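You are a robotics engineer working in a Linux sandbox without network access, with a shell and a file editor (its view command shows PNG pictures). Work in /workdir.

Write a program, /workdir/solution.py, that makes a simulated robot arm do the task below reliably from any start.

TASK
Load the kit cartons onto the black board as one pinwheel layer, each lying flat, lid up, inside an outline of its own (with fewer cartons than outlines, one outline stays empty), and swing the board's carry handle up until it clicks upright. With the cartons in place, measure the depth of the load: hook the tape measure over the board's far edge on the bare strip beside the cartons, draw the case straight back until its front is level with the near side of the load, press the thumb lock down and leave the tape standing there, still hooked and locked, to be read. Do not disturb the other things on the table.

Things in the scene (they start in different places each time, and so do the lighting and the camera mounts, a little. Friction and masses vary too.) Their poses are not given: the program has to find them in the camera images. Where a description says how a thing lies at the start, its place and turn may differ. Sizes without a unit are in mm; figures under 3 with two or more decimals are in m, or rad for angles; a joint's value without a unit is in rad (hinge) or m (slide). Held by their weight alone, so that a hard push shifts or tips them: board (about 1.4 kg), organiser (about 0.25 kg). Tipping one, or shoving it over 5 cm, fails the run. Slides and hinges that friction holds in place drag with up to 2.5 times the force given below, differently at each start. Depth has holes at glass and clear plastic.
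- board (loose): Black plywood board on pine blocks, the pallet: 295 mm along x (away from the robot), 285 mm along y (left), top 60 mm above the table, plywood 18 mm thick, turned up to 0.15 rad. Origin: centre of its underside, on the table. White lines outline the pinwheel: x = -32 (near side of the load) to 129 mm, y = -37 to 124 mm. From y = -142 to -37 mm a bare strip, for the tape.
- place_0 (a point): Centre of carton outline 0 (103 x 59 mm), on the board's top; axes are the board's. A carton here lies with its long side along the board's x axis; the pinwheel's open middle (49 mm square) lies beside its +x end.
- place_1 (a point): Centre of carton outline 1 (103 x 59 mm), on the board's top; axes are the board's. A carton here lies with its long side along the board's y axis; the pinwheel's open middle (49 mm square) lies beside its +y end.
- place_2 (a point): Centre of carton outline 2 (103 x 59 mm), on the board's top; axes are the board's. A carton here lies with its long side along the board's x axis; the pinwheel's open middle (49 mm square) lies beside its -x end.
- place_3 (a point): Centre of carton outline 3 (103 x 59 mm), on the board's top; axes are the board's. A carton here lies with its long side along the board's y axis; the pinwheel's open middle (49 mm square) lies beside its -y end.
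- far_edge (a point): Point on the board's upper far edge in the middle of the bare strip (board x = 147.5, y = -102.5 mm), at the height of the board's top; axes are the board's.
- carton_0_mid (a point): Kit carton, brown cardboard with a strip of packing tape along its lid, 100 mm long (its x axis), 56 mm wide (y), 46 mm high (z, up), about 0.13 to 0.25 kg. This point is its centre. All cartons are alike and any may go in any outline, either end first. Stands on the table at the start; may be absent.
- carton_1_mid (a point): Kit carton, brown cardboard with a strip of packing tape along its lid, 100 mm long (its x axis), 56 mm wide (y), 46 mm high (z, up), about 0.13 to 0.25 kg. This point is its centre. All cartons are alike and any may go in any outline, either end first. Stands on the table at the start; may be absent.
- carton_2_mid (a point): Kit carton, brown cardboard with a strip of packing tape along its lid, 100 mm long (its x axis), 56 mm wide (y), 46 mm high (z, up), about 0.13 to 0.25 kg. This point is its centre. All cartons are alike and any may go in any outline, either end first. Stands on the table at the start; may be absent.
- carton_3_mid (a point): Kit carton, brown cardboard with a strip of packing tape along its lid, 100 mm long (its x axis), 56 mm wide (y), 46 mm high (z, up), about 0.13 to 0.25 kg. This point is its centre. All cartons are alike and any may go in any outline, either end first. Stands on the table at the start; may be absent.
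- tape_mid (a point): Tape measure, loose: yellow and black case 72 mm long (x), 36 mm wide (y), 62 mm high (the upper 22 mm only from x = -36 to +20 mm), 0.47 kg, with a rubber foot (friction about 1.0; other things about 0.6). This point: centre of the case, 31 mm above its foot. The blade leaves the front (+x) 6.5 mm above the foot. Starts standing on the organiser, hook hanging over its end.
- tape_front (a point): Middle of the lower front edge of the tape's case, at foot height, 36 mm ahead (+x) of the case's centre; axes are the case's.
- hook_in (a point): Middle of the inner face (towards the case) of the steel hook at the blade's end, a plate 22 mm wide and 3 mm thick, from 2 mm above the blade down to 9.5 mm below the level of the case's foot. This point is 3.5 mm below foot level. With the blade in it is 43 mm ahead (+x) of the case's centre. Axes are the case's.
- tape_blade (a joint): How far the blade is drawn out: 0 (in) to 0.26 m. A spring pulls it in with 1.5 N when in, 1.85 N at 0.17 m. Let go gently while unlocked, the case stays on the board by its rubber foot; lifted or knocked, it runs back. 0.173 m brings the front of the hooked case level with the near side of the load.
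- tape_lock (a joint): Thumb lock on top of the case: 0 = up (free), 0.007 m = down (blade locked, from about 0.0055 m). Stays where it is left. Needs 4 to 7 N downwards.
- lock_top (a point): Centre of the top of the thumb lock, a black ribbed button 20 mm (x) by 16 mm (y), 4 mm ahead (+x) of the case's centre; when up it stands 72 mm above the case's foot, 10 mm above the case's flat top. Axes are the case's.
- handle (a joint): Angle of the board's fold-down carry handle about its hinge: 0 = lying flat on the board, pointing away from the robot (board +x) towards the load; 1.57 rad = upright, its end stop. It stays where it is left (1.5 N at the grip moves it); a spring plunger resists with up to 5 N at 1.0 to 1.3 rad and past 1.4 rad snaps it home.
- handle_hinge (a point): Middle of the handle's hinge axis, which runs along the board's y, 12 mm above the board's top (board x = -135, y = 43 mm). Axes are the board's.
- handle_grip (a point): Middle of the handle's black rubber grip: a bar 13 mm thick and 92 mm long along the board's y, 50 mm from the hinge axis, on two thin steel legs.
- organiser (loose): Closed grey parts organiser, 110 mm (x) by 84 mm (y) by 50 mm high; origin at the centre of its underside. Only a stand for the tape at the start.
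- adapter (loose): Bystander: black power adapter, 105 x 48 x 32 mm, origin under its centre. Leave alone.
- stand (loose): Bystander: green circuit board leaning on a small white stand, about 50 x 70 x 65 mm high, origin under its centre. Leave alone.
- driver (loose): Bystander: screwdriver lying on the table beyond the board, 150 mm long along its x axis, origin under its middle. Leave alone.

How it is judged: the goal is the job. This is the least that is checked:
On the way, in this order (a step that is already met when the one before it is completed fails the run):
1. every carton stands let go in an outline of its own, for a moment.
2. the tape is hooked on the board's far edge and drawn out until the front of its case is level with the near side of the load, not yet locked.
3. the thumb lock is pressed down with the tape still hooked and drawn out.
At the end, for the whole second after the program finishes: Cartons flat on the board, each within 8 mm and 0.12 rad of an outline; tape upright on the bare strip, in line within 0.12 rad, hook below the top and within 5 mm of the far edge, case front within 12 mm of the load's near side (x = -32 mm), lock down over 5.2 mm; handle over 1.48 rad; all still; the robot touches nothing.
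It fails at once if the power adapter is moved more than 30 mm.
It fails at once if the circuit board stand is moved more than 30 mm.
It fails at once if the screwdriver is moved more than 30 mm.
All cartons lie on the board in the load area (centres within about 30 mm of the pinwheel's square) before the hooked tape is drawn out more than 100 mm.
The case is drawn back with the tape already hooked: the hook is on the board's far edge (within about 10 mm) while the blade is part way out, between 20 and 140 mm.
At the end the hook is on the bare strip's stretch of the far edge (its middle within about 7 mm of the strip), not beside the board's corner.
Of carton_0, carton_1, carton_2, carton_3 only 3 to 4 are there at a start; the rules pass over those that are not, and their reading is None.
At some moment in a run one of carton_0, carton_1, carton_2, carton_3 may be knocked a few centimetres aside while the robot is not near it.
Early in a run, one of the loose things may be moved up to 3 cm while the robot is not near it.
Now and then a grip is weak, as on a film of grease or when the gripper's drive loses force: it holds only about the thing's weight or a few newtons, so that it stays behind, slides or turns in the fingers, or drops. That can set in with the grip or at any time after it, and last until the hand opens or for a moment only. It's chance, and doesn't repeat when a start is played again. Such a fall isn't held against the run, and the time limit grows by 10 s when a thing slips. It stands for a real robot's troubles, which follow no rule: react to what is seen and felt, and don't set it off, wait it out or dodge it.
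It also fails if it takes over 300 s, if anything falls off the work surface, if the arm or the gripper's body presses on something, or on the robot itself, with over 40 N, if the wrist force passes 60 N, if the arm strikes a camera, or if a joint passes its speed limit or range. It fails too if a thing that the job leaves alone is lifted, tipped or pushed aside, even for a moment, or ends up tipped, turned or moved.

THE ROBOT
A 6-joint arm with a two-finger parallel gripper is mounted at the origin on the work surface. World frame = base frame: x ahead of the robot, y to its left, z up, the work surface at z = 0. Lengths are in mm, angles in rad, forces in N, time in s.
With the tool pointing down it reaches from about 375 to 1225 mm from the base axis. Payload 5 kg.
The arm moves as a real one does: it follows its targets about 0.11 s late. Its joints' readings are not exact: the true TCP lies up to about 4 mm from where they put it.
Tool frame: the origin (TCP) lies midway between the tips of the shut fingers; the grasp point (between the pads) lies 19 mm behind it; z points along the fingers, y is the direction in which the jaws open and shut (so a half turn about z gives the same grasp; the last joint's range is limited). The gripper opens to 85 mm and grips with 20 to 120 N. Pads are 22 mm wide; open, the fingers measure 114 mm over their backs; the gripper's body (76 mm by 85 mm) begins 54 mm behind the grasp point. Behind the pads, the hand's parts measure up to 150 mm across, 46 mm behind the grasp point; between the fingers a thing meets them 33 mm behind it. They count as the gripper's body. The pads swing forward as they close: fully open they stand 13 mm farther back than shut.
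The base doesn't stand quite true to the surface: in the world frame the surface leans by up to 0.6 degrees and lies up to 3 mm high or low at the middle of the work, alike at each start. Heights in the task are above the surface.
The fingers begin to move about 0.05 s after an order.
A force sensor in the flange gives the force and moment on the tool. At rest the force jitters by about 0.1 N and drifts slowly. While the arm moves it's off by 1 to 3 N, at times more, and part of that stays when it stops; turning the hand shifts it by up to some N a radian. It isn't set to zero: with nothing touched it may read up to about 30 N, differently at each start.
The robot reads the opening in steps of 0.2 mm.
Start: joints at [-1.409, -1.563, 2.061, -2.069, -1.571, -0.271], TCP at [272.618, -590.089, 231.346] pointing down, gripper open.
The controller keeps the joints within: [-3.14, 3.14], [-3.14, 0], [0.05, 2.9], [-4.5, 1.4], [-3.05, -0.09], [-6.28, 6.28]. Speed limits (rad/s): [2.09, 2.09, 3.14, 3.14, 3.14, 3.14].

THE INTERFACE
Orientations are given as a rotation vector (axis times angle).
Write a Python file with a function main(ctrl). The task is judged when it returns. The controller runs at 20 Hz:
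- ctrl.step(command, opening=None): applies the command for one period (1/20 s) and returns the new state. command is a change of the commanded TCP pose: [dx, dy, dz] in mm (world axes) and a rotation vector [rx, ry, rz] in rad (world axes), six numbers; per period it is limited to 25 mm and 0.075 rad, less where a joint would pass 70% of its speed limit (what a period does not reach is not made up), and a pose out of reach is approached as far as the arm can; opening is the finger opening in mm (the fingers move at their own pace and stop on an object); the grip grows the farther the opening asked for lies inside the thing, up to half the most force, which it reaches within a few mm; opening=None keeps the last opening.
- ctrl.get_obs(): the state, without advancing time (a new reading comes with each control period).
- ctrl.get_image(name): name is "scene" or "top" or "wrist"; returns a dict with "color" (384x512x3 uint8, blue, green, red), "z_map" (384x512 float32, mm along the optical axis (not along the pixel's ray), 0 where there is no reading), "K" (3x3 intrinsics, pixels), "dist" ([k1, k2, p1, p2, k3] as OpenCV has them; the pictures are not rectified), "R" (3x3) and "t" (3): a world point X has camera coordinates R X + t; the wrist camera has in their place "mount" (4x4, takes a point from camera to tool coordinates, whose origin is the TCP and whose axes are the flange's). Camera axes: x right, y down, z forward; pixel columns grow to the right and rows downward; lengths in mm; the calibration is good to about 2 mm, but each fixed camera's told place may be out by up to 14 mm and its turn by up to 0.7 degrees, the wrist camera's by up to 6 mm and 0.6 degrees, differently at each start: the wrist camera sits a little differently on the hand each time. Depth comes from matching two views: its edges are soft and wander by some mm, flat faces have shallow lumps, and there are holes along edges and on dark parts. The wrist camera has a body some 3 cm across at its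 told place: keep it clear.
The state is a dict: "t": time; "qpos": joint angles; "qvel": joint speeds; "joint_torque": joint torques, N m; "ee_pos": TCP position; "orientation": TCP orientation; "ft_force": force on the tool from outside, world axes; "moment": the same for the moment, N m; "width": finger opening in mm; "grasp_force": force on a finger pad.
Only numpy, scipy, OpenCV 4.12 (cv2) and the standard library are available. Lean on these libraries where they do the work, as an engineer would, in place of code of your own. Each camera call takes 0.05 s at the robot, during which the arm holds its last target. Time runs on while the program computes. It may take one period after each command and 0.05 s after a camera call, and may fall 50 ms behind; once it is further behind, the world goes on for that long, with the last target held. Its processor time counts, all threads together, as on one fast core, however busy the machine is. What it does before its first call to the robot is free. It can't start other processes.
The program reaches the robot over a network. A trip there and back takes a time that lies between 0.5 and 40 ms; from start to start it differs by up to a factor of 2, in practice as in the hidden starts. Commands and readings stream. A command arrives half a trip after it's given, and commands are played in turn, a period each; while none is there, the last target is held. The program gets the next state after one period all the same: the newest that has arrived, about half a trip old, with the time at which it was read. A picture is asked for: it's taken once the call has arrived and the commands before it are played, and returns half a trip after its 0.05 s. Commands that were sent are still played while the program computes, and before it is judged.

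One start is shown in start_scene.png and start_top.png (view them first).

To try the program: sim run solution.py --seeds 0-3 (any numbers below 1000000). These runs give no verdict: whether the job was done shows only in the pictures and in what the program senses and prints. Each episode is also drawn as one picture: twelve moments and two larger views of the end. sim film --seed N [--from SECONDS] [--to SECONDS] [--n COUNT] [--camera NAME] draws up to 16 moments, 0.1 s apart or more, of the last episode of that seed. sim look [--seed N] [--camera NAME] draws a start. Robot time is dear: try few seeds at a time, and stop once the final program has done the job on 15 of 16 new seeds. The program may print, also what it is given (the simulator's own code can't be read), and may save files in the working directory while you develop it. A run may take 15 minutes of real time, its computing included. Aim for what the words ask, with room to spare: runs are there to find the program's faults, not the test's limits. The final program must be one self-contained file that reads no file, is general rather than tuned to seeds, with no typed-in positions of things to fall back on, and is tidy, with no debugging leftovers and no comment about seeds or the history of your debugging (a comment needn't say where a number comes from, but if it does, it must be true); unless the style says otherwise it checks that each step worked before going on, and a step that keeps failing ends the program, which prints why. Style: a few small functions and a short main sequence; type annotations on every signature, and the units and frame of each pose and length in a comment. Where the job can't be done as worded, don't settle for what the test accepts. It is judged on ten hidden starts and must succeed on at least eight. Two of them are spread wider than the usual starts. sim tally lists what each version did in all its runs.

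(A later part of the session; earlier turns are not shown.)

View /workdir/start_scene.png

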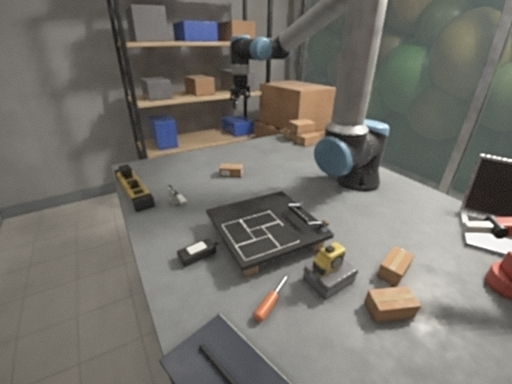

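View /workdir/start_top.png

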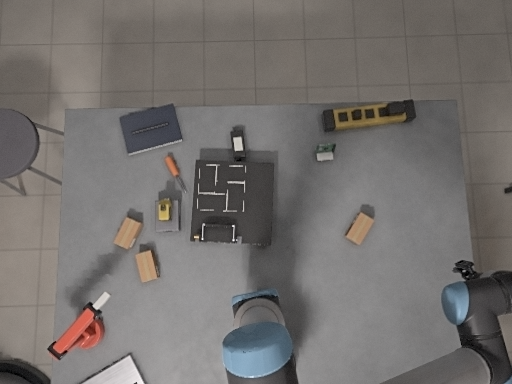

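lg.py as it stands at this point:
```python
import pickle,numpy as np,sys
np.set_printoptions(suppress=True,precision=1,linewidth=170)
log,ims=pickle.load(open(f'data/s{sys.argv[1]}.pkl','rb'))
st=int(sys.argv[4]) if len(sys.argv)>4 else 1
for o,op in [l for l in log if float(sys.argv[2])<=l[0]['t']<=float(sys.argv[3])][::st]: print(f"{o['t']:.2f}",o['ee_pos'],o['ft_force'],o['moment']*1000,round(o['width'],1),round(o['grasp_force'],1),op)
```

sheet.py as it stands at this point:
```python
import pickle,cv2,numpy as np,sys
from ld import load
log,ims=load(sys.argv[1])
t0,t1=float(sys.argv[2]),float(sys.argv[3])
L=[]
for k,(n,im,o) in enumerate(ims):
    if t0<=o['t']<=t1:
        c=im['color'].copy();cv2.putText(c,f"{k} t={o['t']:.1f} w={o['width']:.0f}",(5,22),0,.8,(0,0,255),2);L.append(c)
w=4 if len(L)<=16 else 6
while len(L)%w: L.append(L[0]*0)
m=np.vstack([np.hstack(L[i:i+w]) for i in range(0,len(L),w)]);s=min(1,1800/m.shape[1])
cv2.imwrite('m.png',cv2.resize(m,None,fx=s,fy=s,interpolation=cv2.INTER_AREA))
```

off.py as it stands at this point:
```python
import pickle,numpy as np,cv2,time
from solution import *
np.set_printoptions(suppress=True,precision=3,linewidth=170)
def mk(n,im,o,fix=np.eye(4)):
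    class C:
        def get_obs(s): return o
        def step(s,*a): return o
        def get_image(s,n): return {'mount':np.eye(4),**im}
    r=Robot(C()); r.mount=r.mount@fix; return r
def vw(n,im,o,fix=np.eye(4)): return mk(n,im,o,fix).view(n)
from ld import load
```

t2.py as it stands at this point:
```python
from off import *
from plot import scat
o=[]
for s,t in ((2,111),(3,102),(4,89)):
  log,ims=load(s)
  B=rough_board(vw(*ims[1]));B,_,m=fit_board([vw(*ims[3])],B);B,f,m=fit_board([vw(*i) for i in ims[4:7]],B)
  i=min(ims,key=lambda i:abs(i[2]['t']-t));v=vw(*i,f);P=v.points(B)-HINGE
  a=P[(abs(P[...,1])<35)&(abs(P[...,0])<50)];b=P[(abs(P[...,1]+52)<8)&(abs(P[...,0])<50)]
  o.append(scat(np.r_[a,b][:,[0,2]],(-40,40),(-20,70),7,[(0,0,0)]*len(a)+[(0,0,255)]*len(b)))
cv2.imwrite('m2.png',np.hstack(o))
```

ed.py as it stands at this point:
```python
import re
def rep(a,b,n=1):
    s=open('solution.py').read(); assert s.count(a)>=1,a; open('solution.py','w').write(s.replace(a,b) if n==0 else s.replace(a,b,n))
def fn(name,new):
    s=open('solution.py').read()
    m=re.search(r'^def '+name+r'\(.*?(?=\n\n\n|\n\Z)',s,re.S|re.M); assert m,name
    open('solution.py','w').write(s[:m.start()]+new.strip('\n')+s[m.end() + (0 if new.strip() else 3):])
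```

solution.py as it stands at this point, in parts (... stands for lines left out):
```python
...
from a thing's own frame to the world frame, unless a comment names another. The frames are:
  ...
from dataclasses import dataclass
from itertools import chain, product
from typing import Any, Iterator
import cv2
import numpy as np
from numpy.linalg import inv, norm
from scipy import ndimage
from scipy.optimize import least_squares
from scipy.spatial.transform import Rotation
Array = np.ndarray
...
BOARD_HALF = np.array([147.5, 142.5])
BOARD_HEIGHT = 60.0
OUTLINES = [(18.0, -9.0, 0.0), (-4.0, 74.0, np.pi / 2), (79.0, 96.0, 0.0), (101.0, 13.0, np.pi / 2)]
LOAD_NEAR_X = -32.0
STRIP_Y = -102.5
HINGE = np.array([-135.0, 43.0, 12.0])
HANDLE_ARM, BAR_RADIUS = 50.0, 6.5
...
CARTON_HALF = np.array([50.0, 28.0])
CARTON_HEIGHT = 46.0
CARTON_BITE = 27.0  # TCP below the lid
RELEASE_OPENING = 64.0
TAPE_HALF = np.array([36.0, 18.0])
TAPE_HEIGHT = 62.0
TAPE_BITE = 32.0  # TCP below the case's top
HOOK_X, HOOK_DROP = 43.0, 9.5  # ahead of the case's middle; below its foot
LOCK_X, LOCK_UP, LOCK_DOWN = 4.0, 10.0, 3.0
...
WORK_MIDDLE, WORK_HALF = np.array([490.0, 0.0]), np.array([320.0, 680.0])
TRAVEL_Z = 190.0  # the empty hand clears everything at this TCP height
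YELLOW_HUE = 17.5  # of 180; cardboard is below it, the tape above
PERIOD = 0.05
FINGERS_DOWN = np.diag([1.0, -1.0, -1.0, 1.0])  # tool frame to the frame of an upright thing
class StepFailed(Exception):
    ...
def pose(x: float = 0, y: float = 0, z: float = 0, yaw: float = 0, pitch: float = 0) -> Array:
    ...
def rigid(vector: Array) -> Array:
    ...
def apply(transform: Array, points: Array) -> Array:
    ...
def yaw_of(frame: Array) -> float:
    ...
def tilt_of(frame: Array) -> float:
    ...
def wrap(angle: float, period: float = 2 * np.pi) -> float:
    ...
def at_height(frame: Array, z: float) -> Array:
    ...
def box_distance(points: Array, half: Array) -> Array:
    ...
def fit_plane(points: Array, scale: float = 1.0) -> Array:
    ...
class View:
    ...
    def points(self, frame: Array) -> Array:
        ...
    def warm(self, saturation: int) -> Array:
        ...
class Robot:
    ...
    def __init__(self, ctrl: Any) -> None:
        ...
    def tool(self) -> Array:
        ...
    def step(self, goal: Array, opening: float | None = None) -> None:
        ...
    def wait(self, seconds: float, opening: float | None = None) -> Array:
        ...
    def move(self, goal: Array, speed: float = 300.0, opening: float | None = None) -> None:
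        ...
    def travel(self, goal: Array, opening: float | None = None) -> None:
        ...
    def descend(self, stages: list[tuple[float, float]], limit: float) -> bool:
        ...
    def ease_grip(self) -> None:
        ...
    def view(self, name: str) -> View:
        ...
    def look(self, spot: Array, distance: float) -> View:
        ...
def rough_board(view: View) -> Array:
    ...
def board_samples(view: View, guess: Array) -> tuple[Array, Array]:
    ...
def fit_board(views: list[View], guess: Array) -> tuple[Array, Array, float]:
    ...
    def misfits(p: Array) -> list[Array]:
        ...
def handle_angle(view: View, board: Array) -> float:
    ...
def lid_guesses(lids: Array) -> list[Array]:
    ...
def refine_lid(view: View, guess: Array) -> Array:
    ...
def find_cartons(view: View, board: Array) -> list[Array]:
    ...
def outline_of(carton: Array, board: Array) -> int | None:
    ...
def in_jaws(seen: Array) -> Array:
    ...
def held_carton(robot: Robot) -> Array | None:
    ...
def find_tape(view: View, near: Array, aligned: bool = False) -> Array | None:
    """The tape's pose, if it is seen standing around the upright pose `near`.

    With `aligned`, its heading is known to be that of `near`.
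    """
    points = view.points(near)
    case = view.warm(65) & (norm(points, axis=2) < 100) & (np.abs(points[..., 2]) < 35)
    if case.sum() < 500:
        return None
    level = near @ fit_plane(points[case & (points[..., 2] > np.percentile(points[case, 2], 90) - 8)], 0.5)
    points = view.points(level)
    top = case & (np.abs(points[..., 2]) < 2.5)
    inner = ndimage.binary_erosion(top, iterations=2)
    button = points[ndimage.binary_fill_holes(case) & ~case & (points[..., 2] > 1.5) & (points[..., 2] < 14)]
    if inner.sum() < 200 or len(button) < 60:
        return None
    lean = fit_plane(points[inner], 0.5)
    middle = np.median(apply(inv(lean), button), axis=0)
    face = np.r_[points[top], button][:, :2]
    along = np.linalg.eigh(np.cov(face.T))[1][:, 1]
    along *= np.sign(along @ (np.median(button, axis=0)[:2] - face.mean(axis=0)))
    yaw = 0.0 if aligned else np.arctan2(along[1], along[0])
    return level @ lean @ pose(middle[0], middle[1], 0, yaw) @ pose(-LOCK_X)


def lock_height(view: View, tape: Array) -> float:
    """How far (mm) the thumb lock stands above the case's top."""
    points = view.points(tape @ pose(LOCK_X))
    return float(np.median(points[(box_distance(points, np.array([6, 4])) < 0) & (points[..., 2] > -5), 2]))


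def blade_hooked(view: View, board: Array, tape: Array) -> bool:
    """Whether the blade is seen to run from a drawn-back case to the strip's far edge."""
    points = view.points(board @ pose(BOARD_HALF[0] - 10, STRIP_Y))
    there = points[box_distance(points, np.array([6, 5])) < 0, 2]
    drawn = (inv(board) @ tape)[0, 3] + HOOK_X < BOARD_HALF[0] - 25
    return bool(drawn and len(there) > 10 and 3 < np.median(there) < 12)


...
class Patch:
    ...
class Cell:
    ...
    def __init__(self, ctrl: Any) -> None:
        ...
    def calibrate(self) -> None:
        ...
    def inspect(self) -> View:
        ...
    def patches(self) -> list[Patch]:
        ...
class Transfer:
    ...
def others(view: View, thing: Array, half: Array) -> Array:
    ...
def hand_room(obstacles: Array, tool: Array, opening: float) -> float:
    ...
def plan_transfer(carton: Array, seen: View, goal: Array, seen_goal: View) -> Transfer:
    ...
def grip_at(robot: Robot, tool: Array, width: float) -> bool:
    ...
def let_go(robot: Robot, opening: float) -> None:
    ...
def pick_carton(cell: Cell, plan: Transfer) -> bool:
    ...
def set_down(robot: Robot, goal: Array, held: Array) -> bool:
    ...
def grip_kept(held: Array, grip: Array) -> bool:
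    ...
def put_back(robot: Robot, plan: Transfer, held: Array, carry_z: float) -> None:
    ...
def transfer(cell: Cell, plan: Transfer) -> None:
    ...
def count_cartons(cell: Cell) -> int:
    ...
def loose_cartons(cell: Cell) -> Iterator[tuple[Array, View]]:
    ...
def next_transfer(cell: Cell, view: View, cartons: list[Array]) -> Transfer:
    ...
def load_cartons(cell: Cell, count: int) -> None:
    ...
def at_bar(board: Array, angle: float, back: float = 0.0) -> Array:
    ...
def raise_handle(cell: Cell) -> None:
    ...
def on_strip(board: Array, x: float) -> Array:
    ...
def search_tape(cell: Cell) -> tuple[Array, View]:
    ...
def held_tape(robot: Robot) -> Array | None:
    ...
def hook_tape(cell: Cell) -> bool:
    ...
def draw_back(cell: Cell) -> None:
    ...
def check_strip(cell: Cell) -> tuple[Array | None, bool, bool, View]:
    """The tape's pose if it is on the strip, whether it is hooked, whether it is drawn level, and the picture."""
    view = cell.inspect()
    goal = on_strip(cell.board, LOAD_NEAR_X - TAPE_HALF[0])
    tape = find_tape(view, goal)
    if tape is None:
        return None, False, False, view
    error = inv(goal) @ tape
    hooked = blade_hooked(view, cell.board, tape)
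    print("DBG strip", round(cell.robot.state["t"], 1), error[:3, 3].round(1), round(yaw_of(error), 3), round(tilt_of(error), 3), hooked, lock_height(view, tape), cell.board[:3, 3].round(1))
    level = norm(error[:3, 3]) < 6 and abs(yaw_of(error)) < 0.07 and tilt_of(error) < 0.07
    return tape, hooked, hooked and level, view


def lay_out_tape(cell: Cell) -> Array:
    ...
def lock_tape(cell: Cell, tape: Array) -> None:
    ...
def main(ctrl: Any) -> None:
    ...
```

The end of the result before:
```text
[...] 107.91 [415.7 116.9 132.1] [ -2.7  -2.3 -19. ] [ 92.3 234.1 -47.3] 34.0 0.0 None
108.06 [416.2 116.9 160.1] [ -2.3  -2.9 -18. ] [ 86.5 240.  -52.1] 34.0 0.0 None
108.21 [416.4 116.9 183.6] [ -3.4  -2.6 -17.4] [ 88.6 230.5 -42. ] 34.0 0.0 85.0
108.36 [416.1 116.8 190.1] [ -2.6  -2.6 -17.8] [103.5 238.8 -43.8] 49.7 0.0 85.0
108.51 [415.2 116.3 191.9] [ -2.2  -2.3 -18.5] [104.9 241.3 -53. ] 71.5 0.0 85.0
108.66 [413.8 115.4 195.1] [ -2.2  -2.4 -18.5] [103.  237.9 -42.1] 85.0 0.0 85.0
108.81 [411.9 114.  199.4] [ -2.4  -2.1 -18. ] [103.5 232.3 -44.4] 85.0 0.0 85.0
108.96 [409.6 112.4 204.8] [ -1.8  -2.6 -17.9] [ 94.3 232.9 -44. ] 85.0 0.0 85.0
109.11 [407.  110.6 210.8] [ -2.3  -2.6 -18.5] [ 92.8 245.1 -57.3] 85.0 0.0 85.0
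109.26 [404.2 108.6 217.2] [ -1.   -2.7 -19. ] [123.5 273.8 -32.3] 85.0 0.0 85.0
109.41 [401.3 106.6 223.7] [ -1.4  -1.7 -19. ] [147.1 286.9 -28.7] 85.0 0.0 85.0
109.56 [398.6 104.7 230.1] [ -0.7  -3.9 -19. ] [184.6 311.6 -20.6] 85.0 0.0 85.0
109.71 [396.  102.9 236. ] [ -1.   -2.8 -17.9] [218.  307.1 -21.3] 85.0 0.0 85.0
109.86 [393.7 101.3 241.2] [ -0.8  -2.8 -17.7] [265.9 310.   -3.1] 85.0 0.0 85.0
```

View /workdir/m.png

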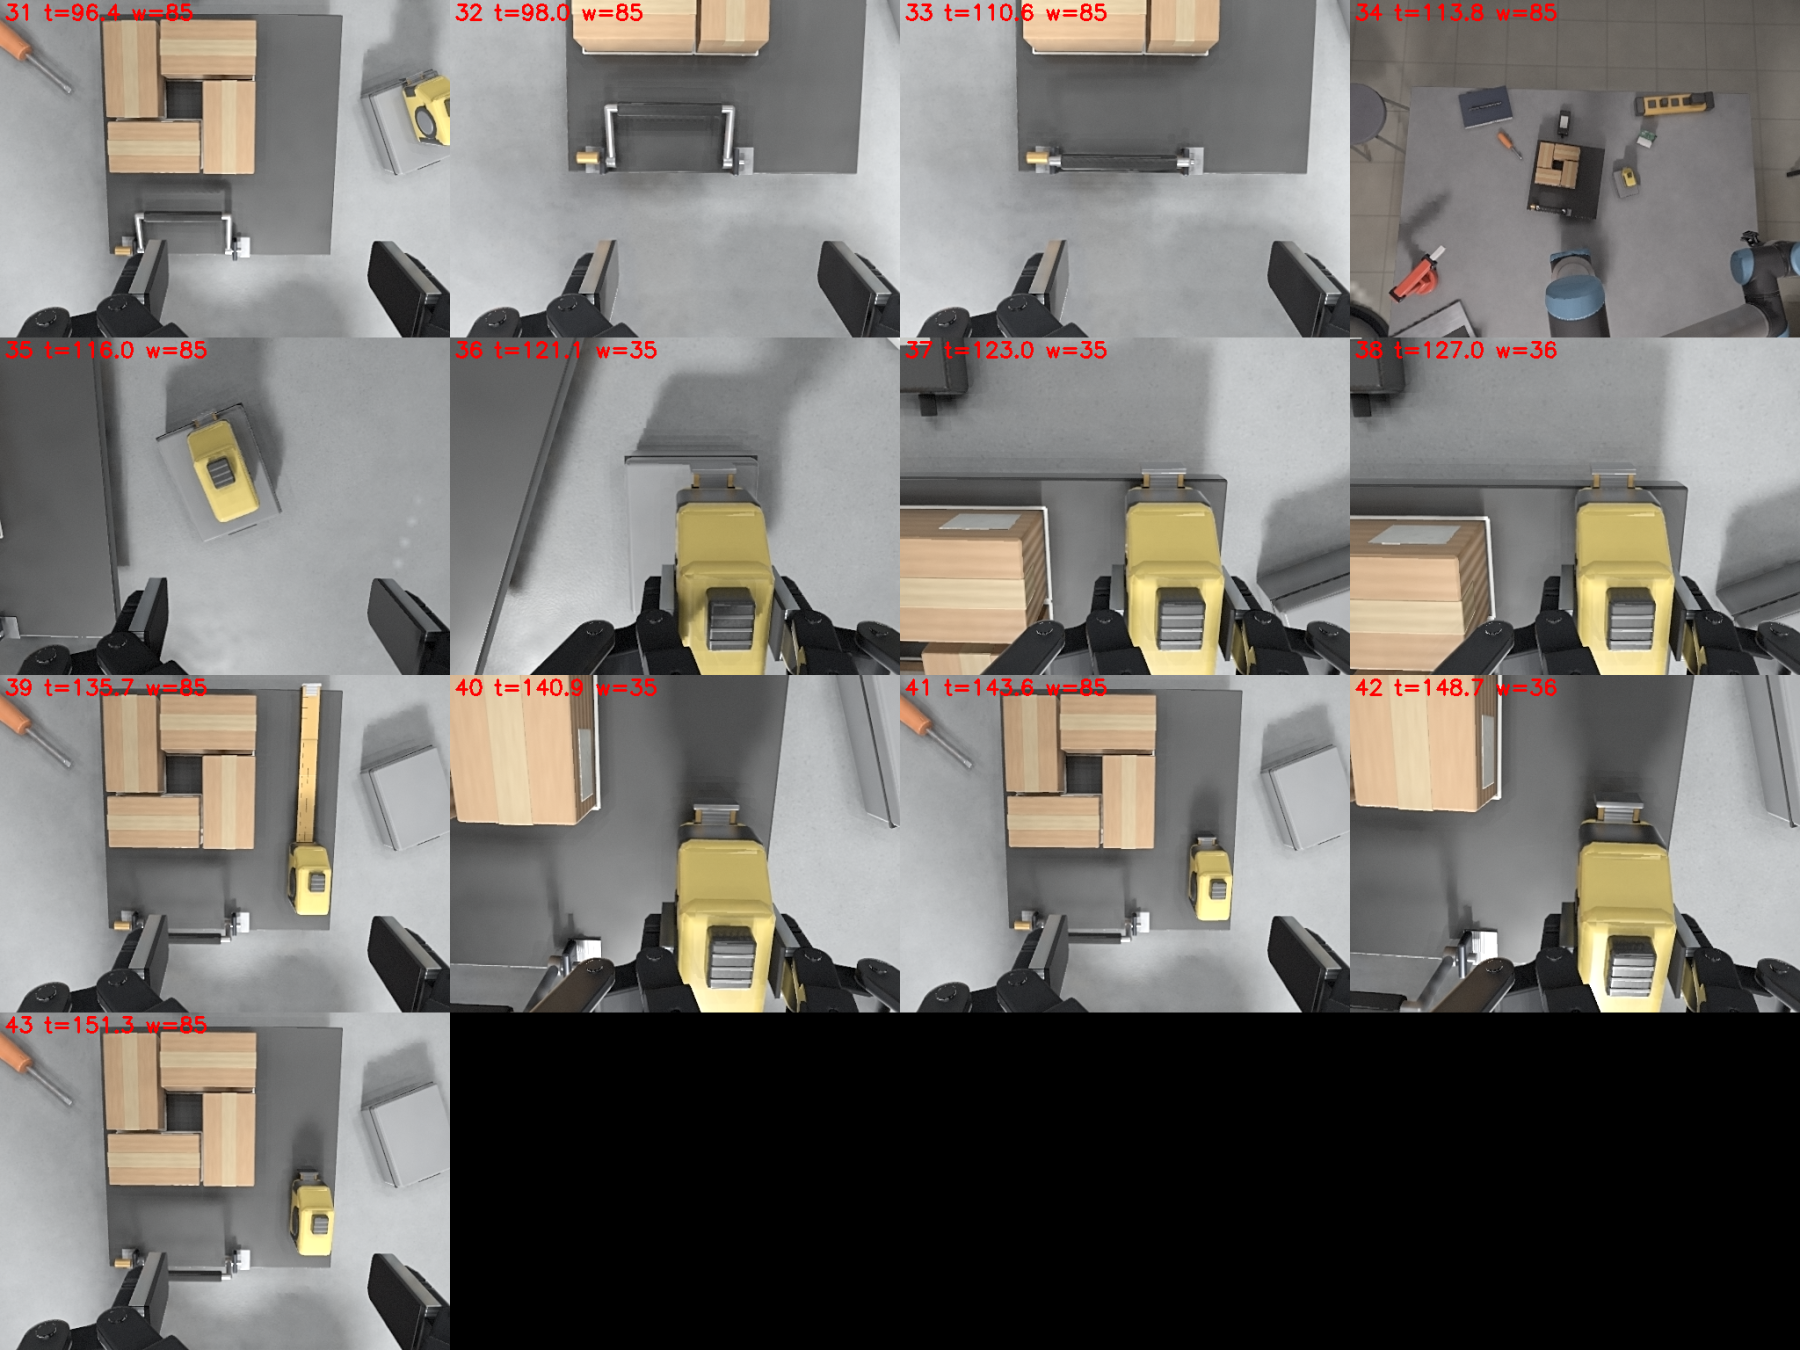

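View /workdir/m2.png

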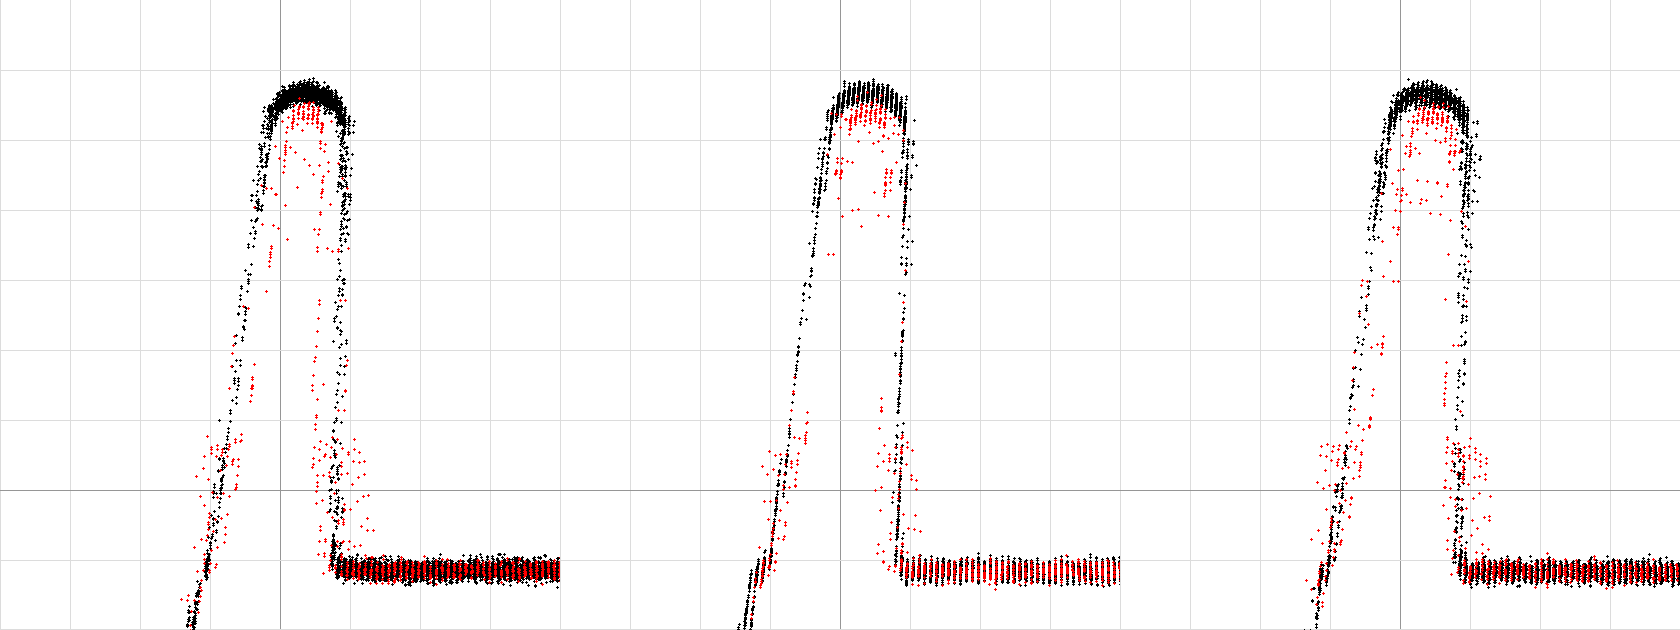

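```bash
cd /workdir; python3 lg.py 3 40 42.3 2; echo; python3 lg.py 3 20.6 22 2; echo; python3 lg.py 4 97.5 100 2; python3 sheet.py 3 34 52
cat > t2.py <<'E'
from off import *
for s,t in ((2,135.7),(3,131.9),(4,128.6)):
  log,ims=load(s)
  B=rough_board(vw(*ims[1]));B,_,m=fit_board([vw(*ims[3])],B);B,f,m=fit_board([vw(*i) for i in ims[4:7]],B)
  i=min(ims,key=lambda i:abs(i[2]['t']-t));v=vw(*i,f);B=fit_board([v],B)[0]
  for x in (137,120,100,50,0):
    P=v.points(B@pose(x,STRIP_Y));m=box_distance(P,np.array([6,5]))<0;print(s,x,m.sum(),np.percentile(P[m,2],[10,50,90]) if m.any() else 0,np.median(v.hsv[m],0))
E
python3 t2.py
```

View /workdir/m.png

```text
40.02 [456.7 450.5  21.8] [ 3.6 -0.6  0.3] [ -0.4 -63.4 -20.2] 71.9 0.0 None
40.12 [456.7 450.5  21.2] [ 4.  -0.6  0.3] [  5.3 -82.  -15.9] 71.9 0.0 41.0
40.23 [456.7 450.6  21.2] [ 4.3 -0.2  0.3] [ 10.8 -74.5 -27.1] 65.0 0.0 41.0
40.33 [457.  450.7  21.5] [2.2 0.1 6.6] [151.4 531.2   1.4] 55.1 65.2 41.0
40.42 [457.  450.7  21.5] [ 3.3 -1.   4.8] [-111.   143.7   -6.3] 55.1 64.7 41.0
40.52 [457.  450.7  21.5] [ 4.  -0.5 -0.9] [  32.9 -138.   -22.2] 55.3 49.2 41.0
40.62 [456.8 450.6  21.3] [ 4.2 -0.5  0.4] [  32. -136.  -12.] 55.7 11.3 None
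40.73 [456.6 450.5  22. ] [ 4.1 -0.7 -1.8] [ -46.2 -143.9  -17.6] 55.7 10.7 None
40.83 [456.5 450.3  28.2] [ 4.8 -0.7 -1.5] [ -88.2 -150.4  -30. ] 55.7 8.6 None
40.92 [456.6 450.3  42.4] [ 5.2 -0.2 -1.8] [ -62.7 -137.3  -23.3] 55.7 6.3 None
41.02 [456.8 450.3  62.5] [ 4.   0.  -0.1] [ -3.9 -76.4 -22.7] 43.7 0.0 None
41.12 [457.  450.3  85.9] [ 3.5 -0.1  0.5] [  0.4 -66.8 -21.1] 41.1 0.0 None
41.23 [457.2 450.3 109.8] [ 5.3 -0.9  1. ] [ -5.3 -65.  -20.2] 41.1 0.0 None
41.33 [457.3 450.2 131.6] [ 4.3 -0.6  1.4] [  6.5 -64.  -14. ] 41.1 0.0 None
41.42 [457.4 450.2 148.5] [ 3.4 -2.3  0.4] [ -2.9 -65.1 -20.3] 41.1 0.0 None
41.52 [457.5 450.1 157.9] [ 3.3 -0.   0.9] [ 11.9 -60.9 -20.7] 41.1 0.0 None
41.62 [457.3 450.  160.2] [ 4.1 -0.1  0.4] [  9.7 -65.3 -23.6] 41.1 0.0 None
41.73 [457.2 449.9 160.3] [ 3.9 -0.4  0.1] [  2.6 -61.5 -16.3] 41.1 0.0 None
41.92 [457.1 449.9 160.3] [ 4.  -0.2  0.2] [  1.9 -63.5 -18. ] 41.1 0.0 64.0
42.02 [457.1 449.9 160.3] [ 3.9 -0.3  0.5] [  8.7 -53.6 -19.4] 48.2 0.0 64.0
42.12 [457.1 449.9 160.3] [ 4.1 -0.3  0.7] [  4.2 -58.1 -21.6] 62.6 0.0 64.0
42.22 [457.1 449.9 160.3] [ 3.9 -0.3  0.3] [  4.2 -71.1 -26.6] 63.9 0.0 64.0

20.63 [ 659.2 -242.2   19.3] [ 4.5 -0.2  0.3] [ -1.2 -60.5  -6.2] 71.9 0.0 None
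20.73 [ 659.3 -242.3   19.1] [ 4.1 -0.3  0.7] [ -0.3 -68.1  -2.9] 71.5 0.0 41.0
20.83 [ 659.3 -242.3   19.1] [ 4.2 -0.3  0.6] [ -3.4 -70.9  -2. ] 57.7 0.0 41.0
20.93 [ 659.5 -242.4   19.4] [ 4.8 -0.3  4.2] [ 34.2 -36.7  -5.9] 55.1 65.2 41.0
21.03 [ 659.5 -242.4   19.4] [ 5.  -0.   4.5] [ 77.2 -46.7 -12.9] 55.1 65.2 41.0
21.13 [ 659.5 -242.4   19.4] [ 4.9 -0.1  4.4] [ 69.1 -57.8  -7.1] 55.1 65.2 41.0
21.23 [ 659.5 -242.4   19.4] [ 5.5 -0.3 -0.8] [ -81.9 -219.9  -14.6] 55.1 64.5 None
21.33 [ 658.9 -242.1   21.9] [ 4.2  0.2 -4.6] [  3.  -51.5 -12.5] 55.1 64.4 None
21.43 [ 658.8 -242.    32.3] [ 3.9  1.  -3.6] [ -7.8 -49.7  -2.3] 55.1 64.4 None
21.53 [ 658.9 -242.2   50. ] [ 3.2  0.1 -3.4] [ -5.3 -68.  -16.3] 55.1 64.3 None
21.63 [ 659.  -242.3   72.4] [ 4.5 -0.2 -5.2] [-16.1 -99.4  -7.5] 54.8 65.9 None
21.73 [ 659.1 -242.4   96.8] [ 4.7  0.5 -1.1] [  3.1 -68.9 -11.9] 54.8 70.1 None
21.83 [ 659.1 -242.5  120.4] [ 4.  -0.9 -1.2] [ -0.2 -59.3  -9.1] 54.8 70.2 None
21.93 [ 659.1 -242.6  140.4] [ 3.7 -0.1 -0.6] [ -3.4 -63.8 -13.1] 54.8 70.2 None

97.52 [ 416.9 -283.4   89.5] [-11.9  -2.9  -4.4] [-43.2 311.6 -56.6] 53.9 0.0 None
97.62 [ 416.9 -283.4   86. ] [-11.5  -2.1  -3.9] [-25.6 301.4 -59.6] 53.9 0.0 None
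97.72 [ 416.8 -283.4   82.5] [-11.5  -2.6  -4.6] [-56.4 311.1 -48.2] 53.9 0.0 None
97.82 [ 416.8 -283.3   81. ] [-11.4  -2.3  -3.8] [-41.1 300.9 -54.4] 53.9 0.0 None
97.92 [ 416.8 -283.4   80.8] [-11.4  -2.3  -4. ] [-33.  308.3 -49.3] 53.5 0.0 21.0
98.02 [ 416.8 -283.4   80.8] [-11.4  -2.3  -4. ] [-40.6 313.5 -56.2] 39.5 0.0 21.0
98.12 [ 417.  -283.6   81. ] [-10.8  -3.5  -1.6] [-241.5  225.9  -37.1] 35.3 60.3 21.0
98.22 [ 417.  -283.6   81. ] [-10.8  -3.3  -1.4] [-220.4  227.8  -21.2] 35.3 60.3 21.0
98.32 [ 417.  -283.6   81. ] [-10.7  -4.3  -6. ] [-515.1   83.4  -67.3] 35.7 25.5 21.0
98.42 [ 416.9 -283.5   81. ] [-10.9  -4.5  -5.5] [-676.8  200.9  -68.5] 36.0 11.7 None
98.52 [ 416.8 -283.5   83. ] [-11.9  -5.6  -6. ] [-921.8  276.9  -68.7] 36.0 10.9 None
98.62 [ 416.8 -283.5   89.6] [-11.9  -3.8  -6. ] [-748.7  289.5  -64.6] 36.0 8.7 None
98.72 [ 416.8 -283.5   99.7] [-11.9  -3.6  -4.8] [-471.3  290.1  -62.3] 35.7 7.9 None
98.82 [ 416.9 -283.5  110.4] [-11.9  -2.9  -5.2] [-285.8  301.5  -65.5] 35.5 11.3 None
98.92 [ 417.  -283.6  118.8] [-11.5  -1.8  -4. ] [-32.7 309.5 -62.7] 24.9 0.0 None
99.02 [ 417.  -283.6  122.3] [-11.8  -2.1  -4.2] [-34.4 302.3 -62.5] 21.1 0.0 None
99.12 [ 416.9 -283.5  122.9] [-11.4  -2.3  -4.6] [-32.5 316.3 -64.6] 21.1 0.0 None
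99.22 [ 416.9 -283.4  122.9] [-11.4  -2.3  -4.8] [-32.1 302.3 -64.4] 21.1 0.0 None
99.42 [ 416.9 -283.4  122.9] [-11.6  -2.2  -4.7] [-37.5 305.8 -58.8] 21.5 0.0 54.0
99.52 [ 416.9 -283.4  122.9] [-11.7  -2.2  -4.7] [-35.9 314.5 -53.4] 35.5 0.0 54.0
99.62 [ 416.9 -283.4  122.9] [-11.7  -2.3  -4.6] [-31.4 308.4 -65. ] 50.4 0.0 54.0
99.72 [ 416.9 -283.4  122.9] [-11.6  -2.   -4.6] [-29.4 308.4 -63. ] 53.9 0.0 54.0
99.82 [ 416.9 -283.4  122.9] [-11.5  -2.1  -4.5] [-34.9 297.9 -55. ] 53.9 0.0 54.0
99.92 [ 416.8 -283.4  122.9] [-11.6  -2.   -4.9] [-35.4 303.9 -63.9] 53.9 0.0 None
2 137 131 [11.94  12.964 14.336] [ 19.  51. 236.]
2 120 129 [11.111 12.07  13.067] [ 19. 109. 251.]
2 100 119 [10.302 11.16  12.304] [ 19. 111. 252.]
2 50 112 [ 8.658  9.93  10.713] [ 20. 107. 254.]
2 0 111 [6.775 7.635 8.601] [ 19. 114. 201.]
3 137 126 [5.712 7.121 8.347] [ 19.   76.  215.5]
3 120 119 [5.703 6.723 7.622] [ 19. 104. 231.]
3 100 115 [5.739 6.808 8.14 ] [ 19. 102. 233.]
3 50 114 [4.916 6.372 7.271] [ 19. 103. 237.]
3 0 106 [4.344 5.4   6.736] [ 19. 115. 174.]
4 137 130 [ 8.948 10.348 11.521] [ 20.  30. 226.]
4 120 123 [ 8.433  9.704 10.767] [ 20. 102. 240.]
4 100 122 [ 8.154  8.97  10.009] [ 20.  100.5 242. ]
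4 50 113 [6.563 7.731 8.788] [ 20. 101. 244.]
4 0 104 [5.727 6.722 7.774] [ 20. 107. 183.]
```

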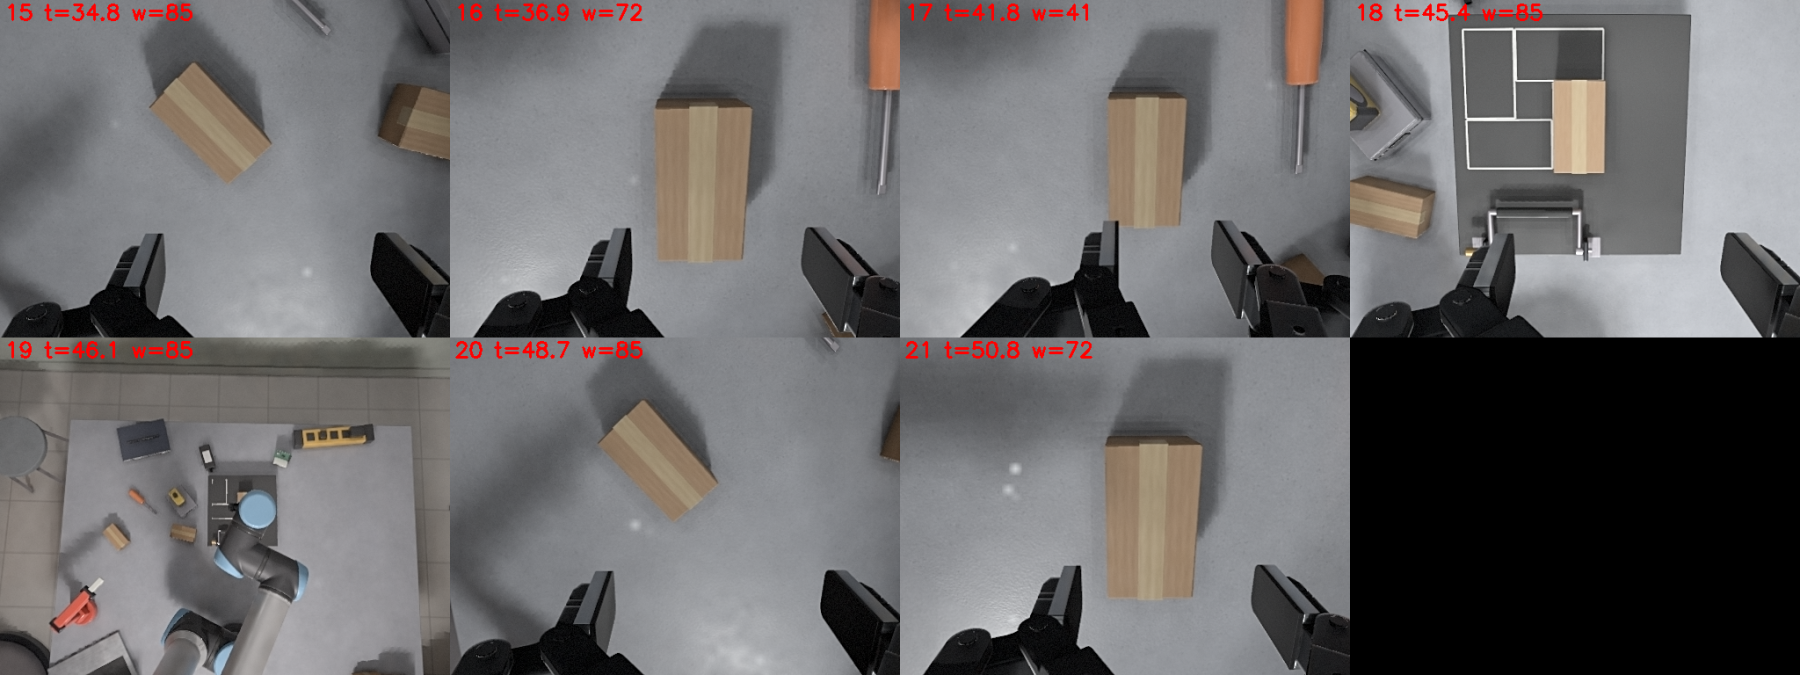

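```bash
cd /workdir; cat >> ed.py <<'E'
def between(a,b,new):
    s=open('solution.py').read();i=s.index(a);j=s.index(b,i);rep(s[i:j],new)
E
cat > e.py <<'E'
from ed import *
between('    inner = ndimage.binary_erosion(top','\n\n\ndef lock_height','''    hull = cv2.fillConvexPoly(np.zeros(top.shape, np.uint8), cv2.convexHull(cv2.findNonZero(np.uint8(top))), 1)
    button = points[(ndimage.maximum_filter(hull, 9) > 0) & ~case & (np.abs(points[..., 2] - 8) < 6.5)]
    inner = ndimage.distance_transform_edt(top) * view.pixel * view.local[..., 2] > 2.5
    if inner.sum() < 100 or len(button) < 60:
        return None
    lean = fit_plane(points[inner], 0.5)
    button = apply(inv(lean), button)
    middle = np.median(button[button[:, 2] > np.percentile(button[:, 2], 75) - 2], axis=0)
    face = np.r_[apply(inv(lean), points[top]), button][:, :2]
    along = np.linalg.eigh(np.cov(face.T))[1][:, 1]
    along *= np.sign(along @ (middle[:2] - face.mean(axis=0)))
    yaw = 0.0 if aligned else np.arctan2(along[1], along[0])
    return level @ lean @ pose(middle[0], middle[1], 0, yaw) @ pose(-LOCK_X)''')
fn('blade_hooked','''
def blade_end(view: View, board: Array) -> Array | None:
    """Sideways offset from the strip's middle and height (mm) of a blade seen just short of the far edge."""
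    points = view.points(board @ pose(BOARD_HALF[0] - 28, STRIP_Y))
    there = (box_distance(points, np.array([10, 35])) < 0) & (np.abs(points[..., 2] - 10) < 9)
    blade = points[there & view.warm(50)]
    return np.median(blade[:, 1:], axis=0) if len(blade) > 100 else None
''')
E
python3 e.py
cat > t2.py <<'E'
from off import *
for s in (2,3,4):
  log,ims=load(s)
  print('q',np.min([o['qpos'] for o,_ in log],0),np.max([o['qpos'] for o,_ in log],0))
  B=rough_board(vw(*ims[1]));B,_,m=fit_board([vw(*ims[3])],B);B,f,m=fit_board([vw(*i) for i in ims[4:7]],B)
  for i in ims:
    if i[2]['t']<{2:115,3:105,4:93}[s] or i[0]!='wrist': continue
    r=mk(*i,f);v=r.view('wrist')
    if i[2]['width']<45:
        print(s,round(i[2]['t']),end=' ');held_tape(r) is None and print()
    elif i[2]['ee_pos'][2]>300:
        B=fit_board([v],B)[0];g=on_strip(B,-68);t=find_tape(v,g)
        if t is not None: e=inv(g)@t;print(s,round(i[2]['t']),'strip',e[:3,3],Rotation.from_matrix(e[:3,:3]).as_rotvec(),blade_end(v,B),lock_height(v,t),handle_angle(v,B))
    else:
        g=pose(*i[2]['ee_pos'][:2],105);t=find_tape(v,g);print(s,'free',t[:3,3],yaw_of(t),Rotation.from_matrix((pose(yaw=-yaw_of(t))@t)[:3,:3]).as_rotvec())
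E
python3 t2.py
```

```text
q [-1.409 -2.282  2.018 -2.571 -1.69  -1.958] [ 0.402 -1.244  2.573 -1.774 -1.408  1.554]
2 free [ 550.876 -194.407  113.684] 0.25571239776411997 [ 0.001  0.008 -0.   ]
2 121 DBG held [ 3.4  0.5 31.6] [ 0.007  0.021 -0.   ]
2 123 DBG held [ 3.4  0.4 31.6] [ 0.005  0.019 -0.   ]
2 127 DBG held [ 3.4  0.4 31.7] [0.006 0.027 0.   ]
2 136 strip [-0.955  0.316  0.505] [-0.013 -0.003  0.024] [-0.328 11.513] 10.91864013671875 1.5000000000000002
2 141 DBG held [ 3.3  0.3 31.6] [ 0.006 -0.002 -0.   ]
2 144 strip [-6.897 -0.864  3.828] [-0.004 -0.091  0.06 ] None 10.96539306640625 1.5100000000000002
2 149 DBG held [ 0.8  0.1 31.6] [-0.038 -0.103 -0.001]
2 151 strip [-4.053 -1.769  3.852] [-0.013 -0.101  0.036] None 10.37884521484375 1.5100000000000002
2 156 DBG held [-0.   0.2 31.3] [-0.036 -0.102 -0.001]
2 159 strip [-1.043 -4.429  3.477] [ 0.005 -0.097  0.018] None 10.169967651367188 1.5100000000000002
2 164 DBG held [ 0.2  0.3 31.5] [-0.034 -0.1   -0.001]
2 167 strip [ 1.684 -3.84   3.489] [-0.009 -0.103  0.043] None 9.65887451171875 1.5200000000000002
q [-1.409 -2.243  1.981 -2.573 -1.634 -1.975] [ 0.594 -1.225  2.568 -1.773 -1.318  0.962]
3 free [599.639 249.372 113.228] 0.661330670205288 [ 0.002  0.006 -0.   ]
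3 115 DBG held [ 3.6 -1.5 31.9] [ 0.017  0.021 -0.   ]
3 119 DBG held [ 3.2  0.4 32. ] [ 0.011  0.013 -0.   ]
3 123 DBG held [ 3.3  0.4 32.1] [ 0.012  0.018 -0.   ]
3 132 strip [ 2.446  0.695 -0.018] [-0.004  0.014  0.028] [1.558 6.528] 10.6473388671875 1.5000000000000002
3 138 strip [ 1.985  0.817 -0.054] [-0.01   0.012  0.015] [2.072 6.545] 3.2135162353515625 1.4800000000000002
q [-1.409 -2.187  1.967 -2.558 -1.682 -1.596] [ 0.394 -1.3    2.501 -1.798 -1.402  3.114]
4 free [ 419.544 -283.091  113.016] 0.02922693143496273 [ 0.002  0.015 -0.   ]
4 99 
4 free [ 419.707 -283.245  112.97 ] 0.01733427848595008 [-0.     0.015  0.   ]
4 112 DBG held [ 4.   0.8 31.7] [ 0.004  0.02  -0.   ]
4 116 DBG held [ 4.2  0.6 31.9] [ 0.004  0.009 -0.   ]
4 120 DBG held [ 4.2  0.5 32. ] [0.003 0.017 0.   ]
4 129 strip [-0.644  0.203 -0.124] [-0.003  0.005  0.024] [-0.161  9.258] 10.914871215820312 1.5100000000000002
4 136 strip [ 0.303 -0.203  0.109] [-0.012  0.001  0.022] [-0.243  6.893] 3.3726654052734375 1.5100000000000002
```

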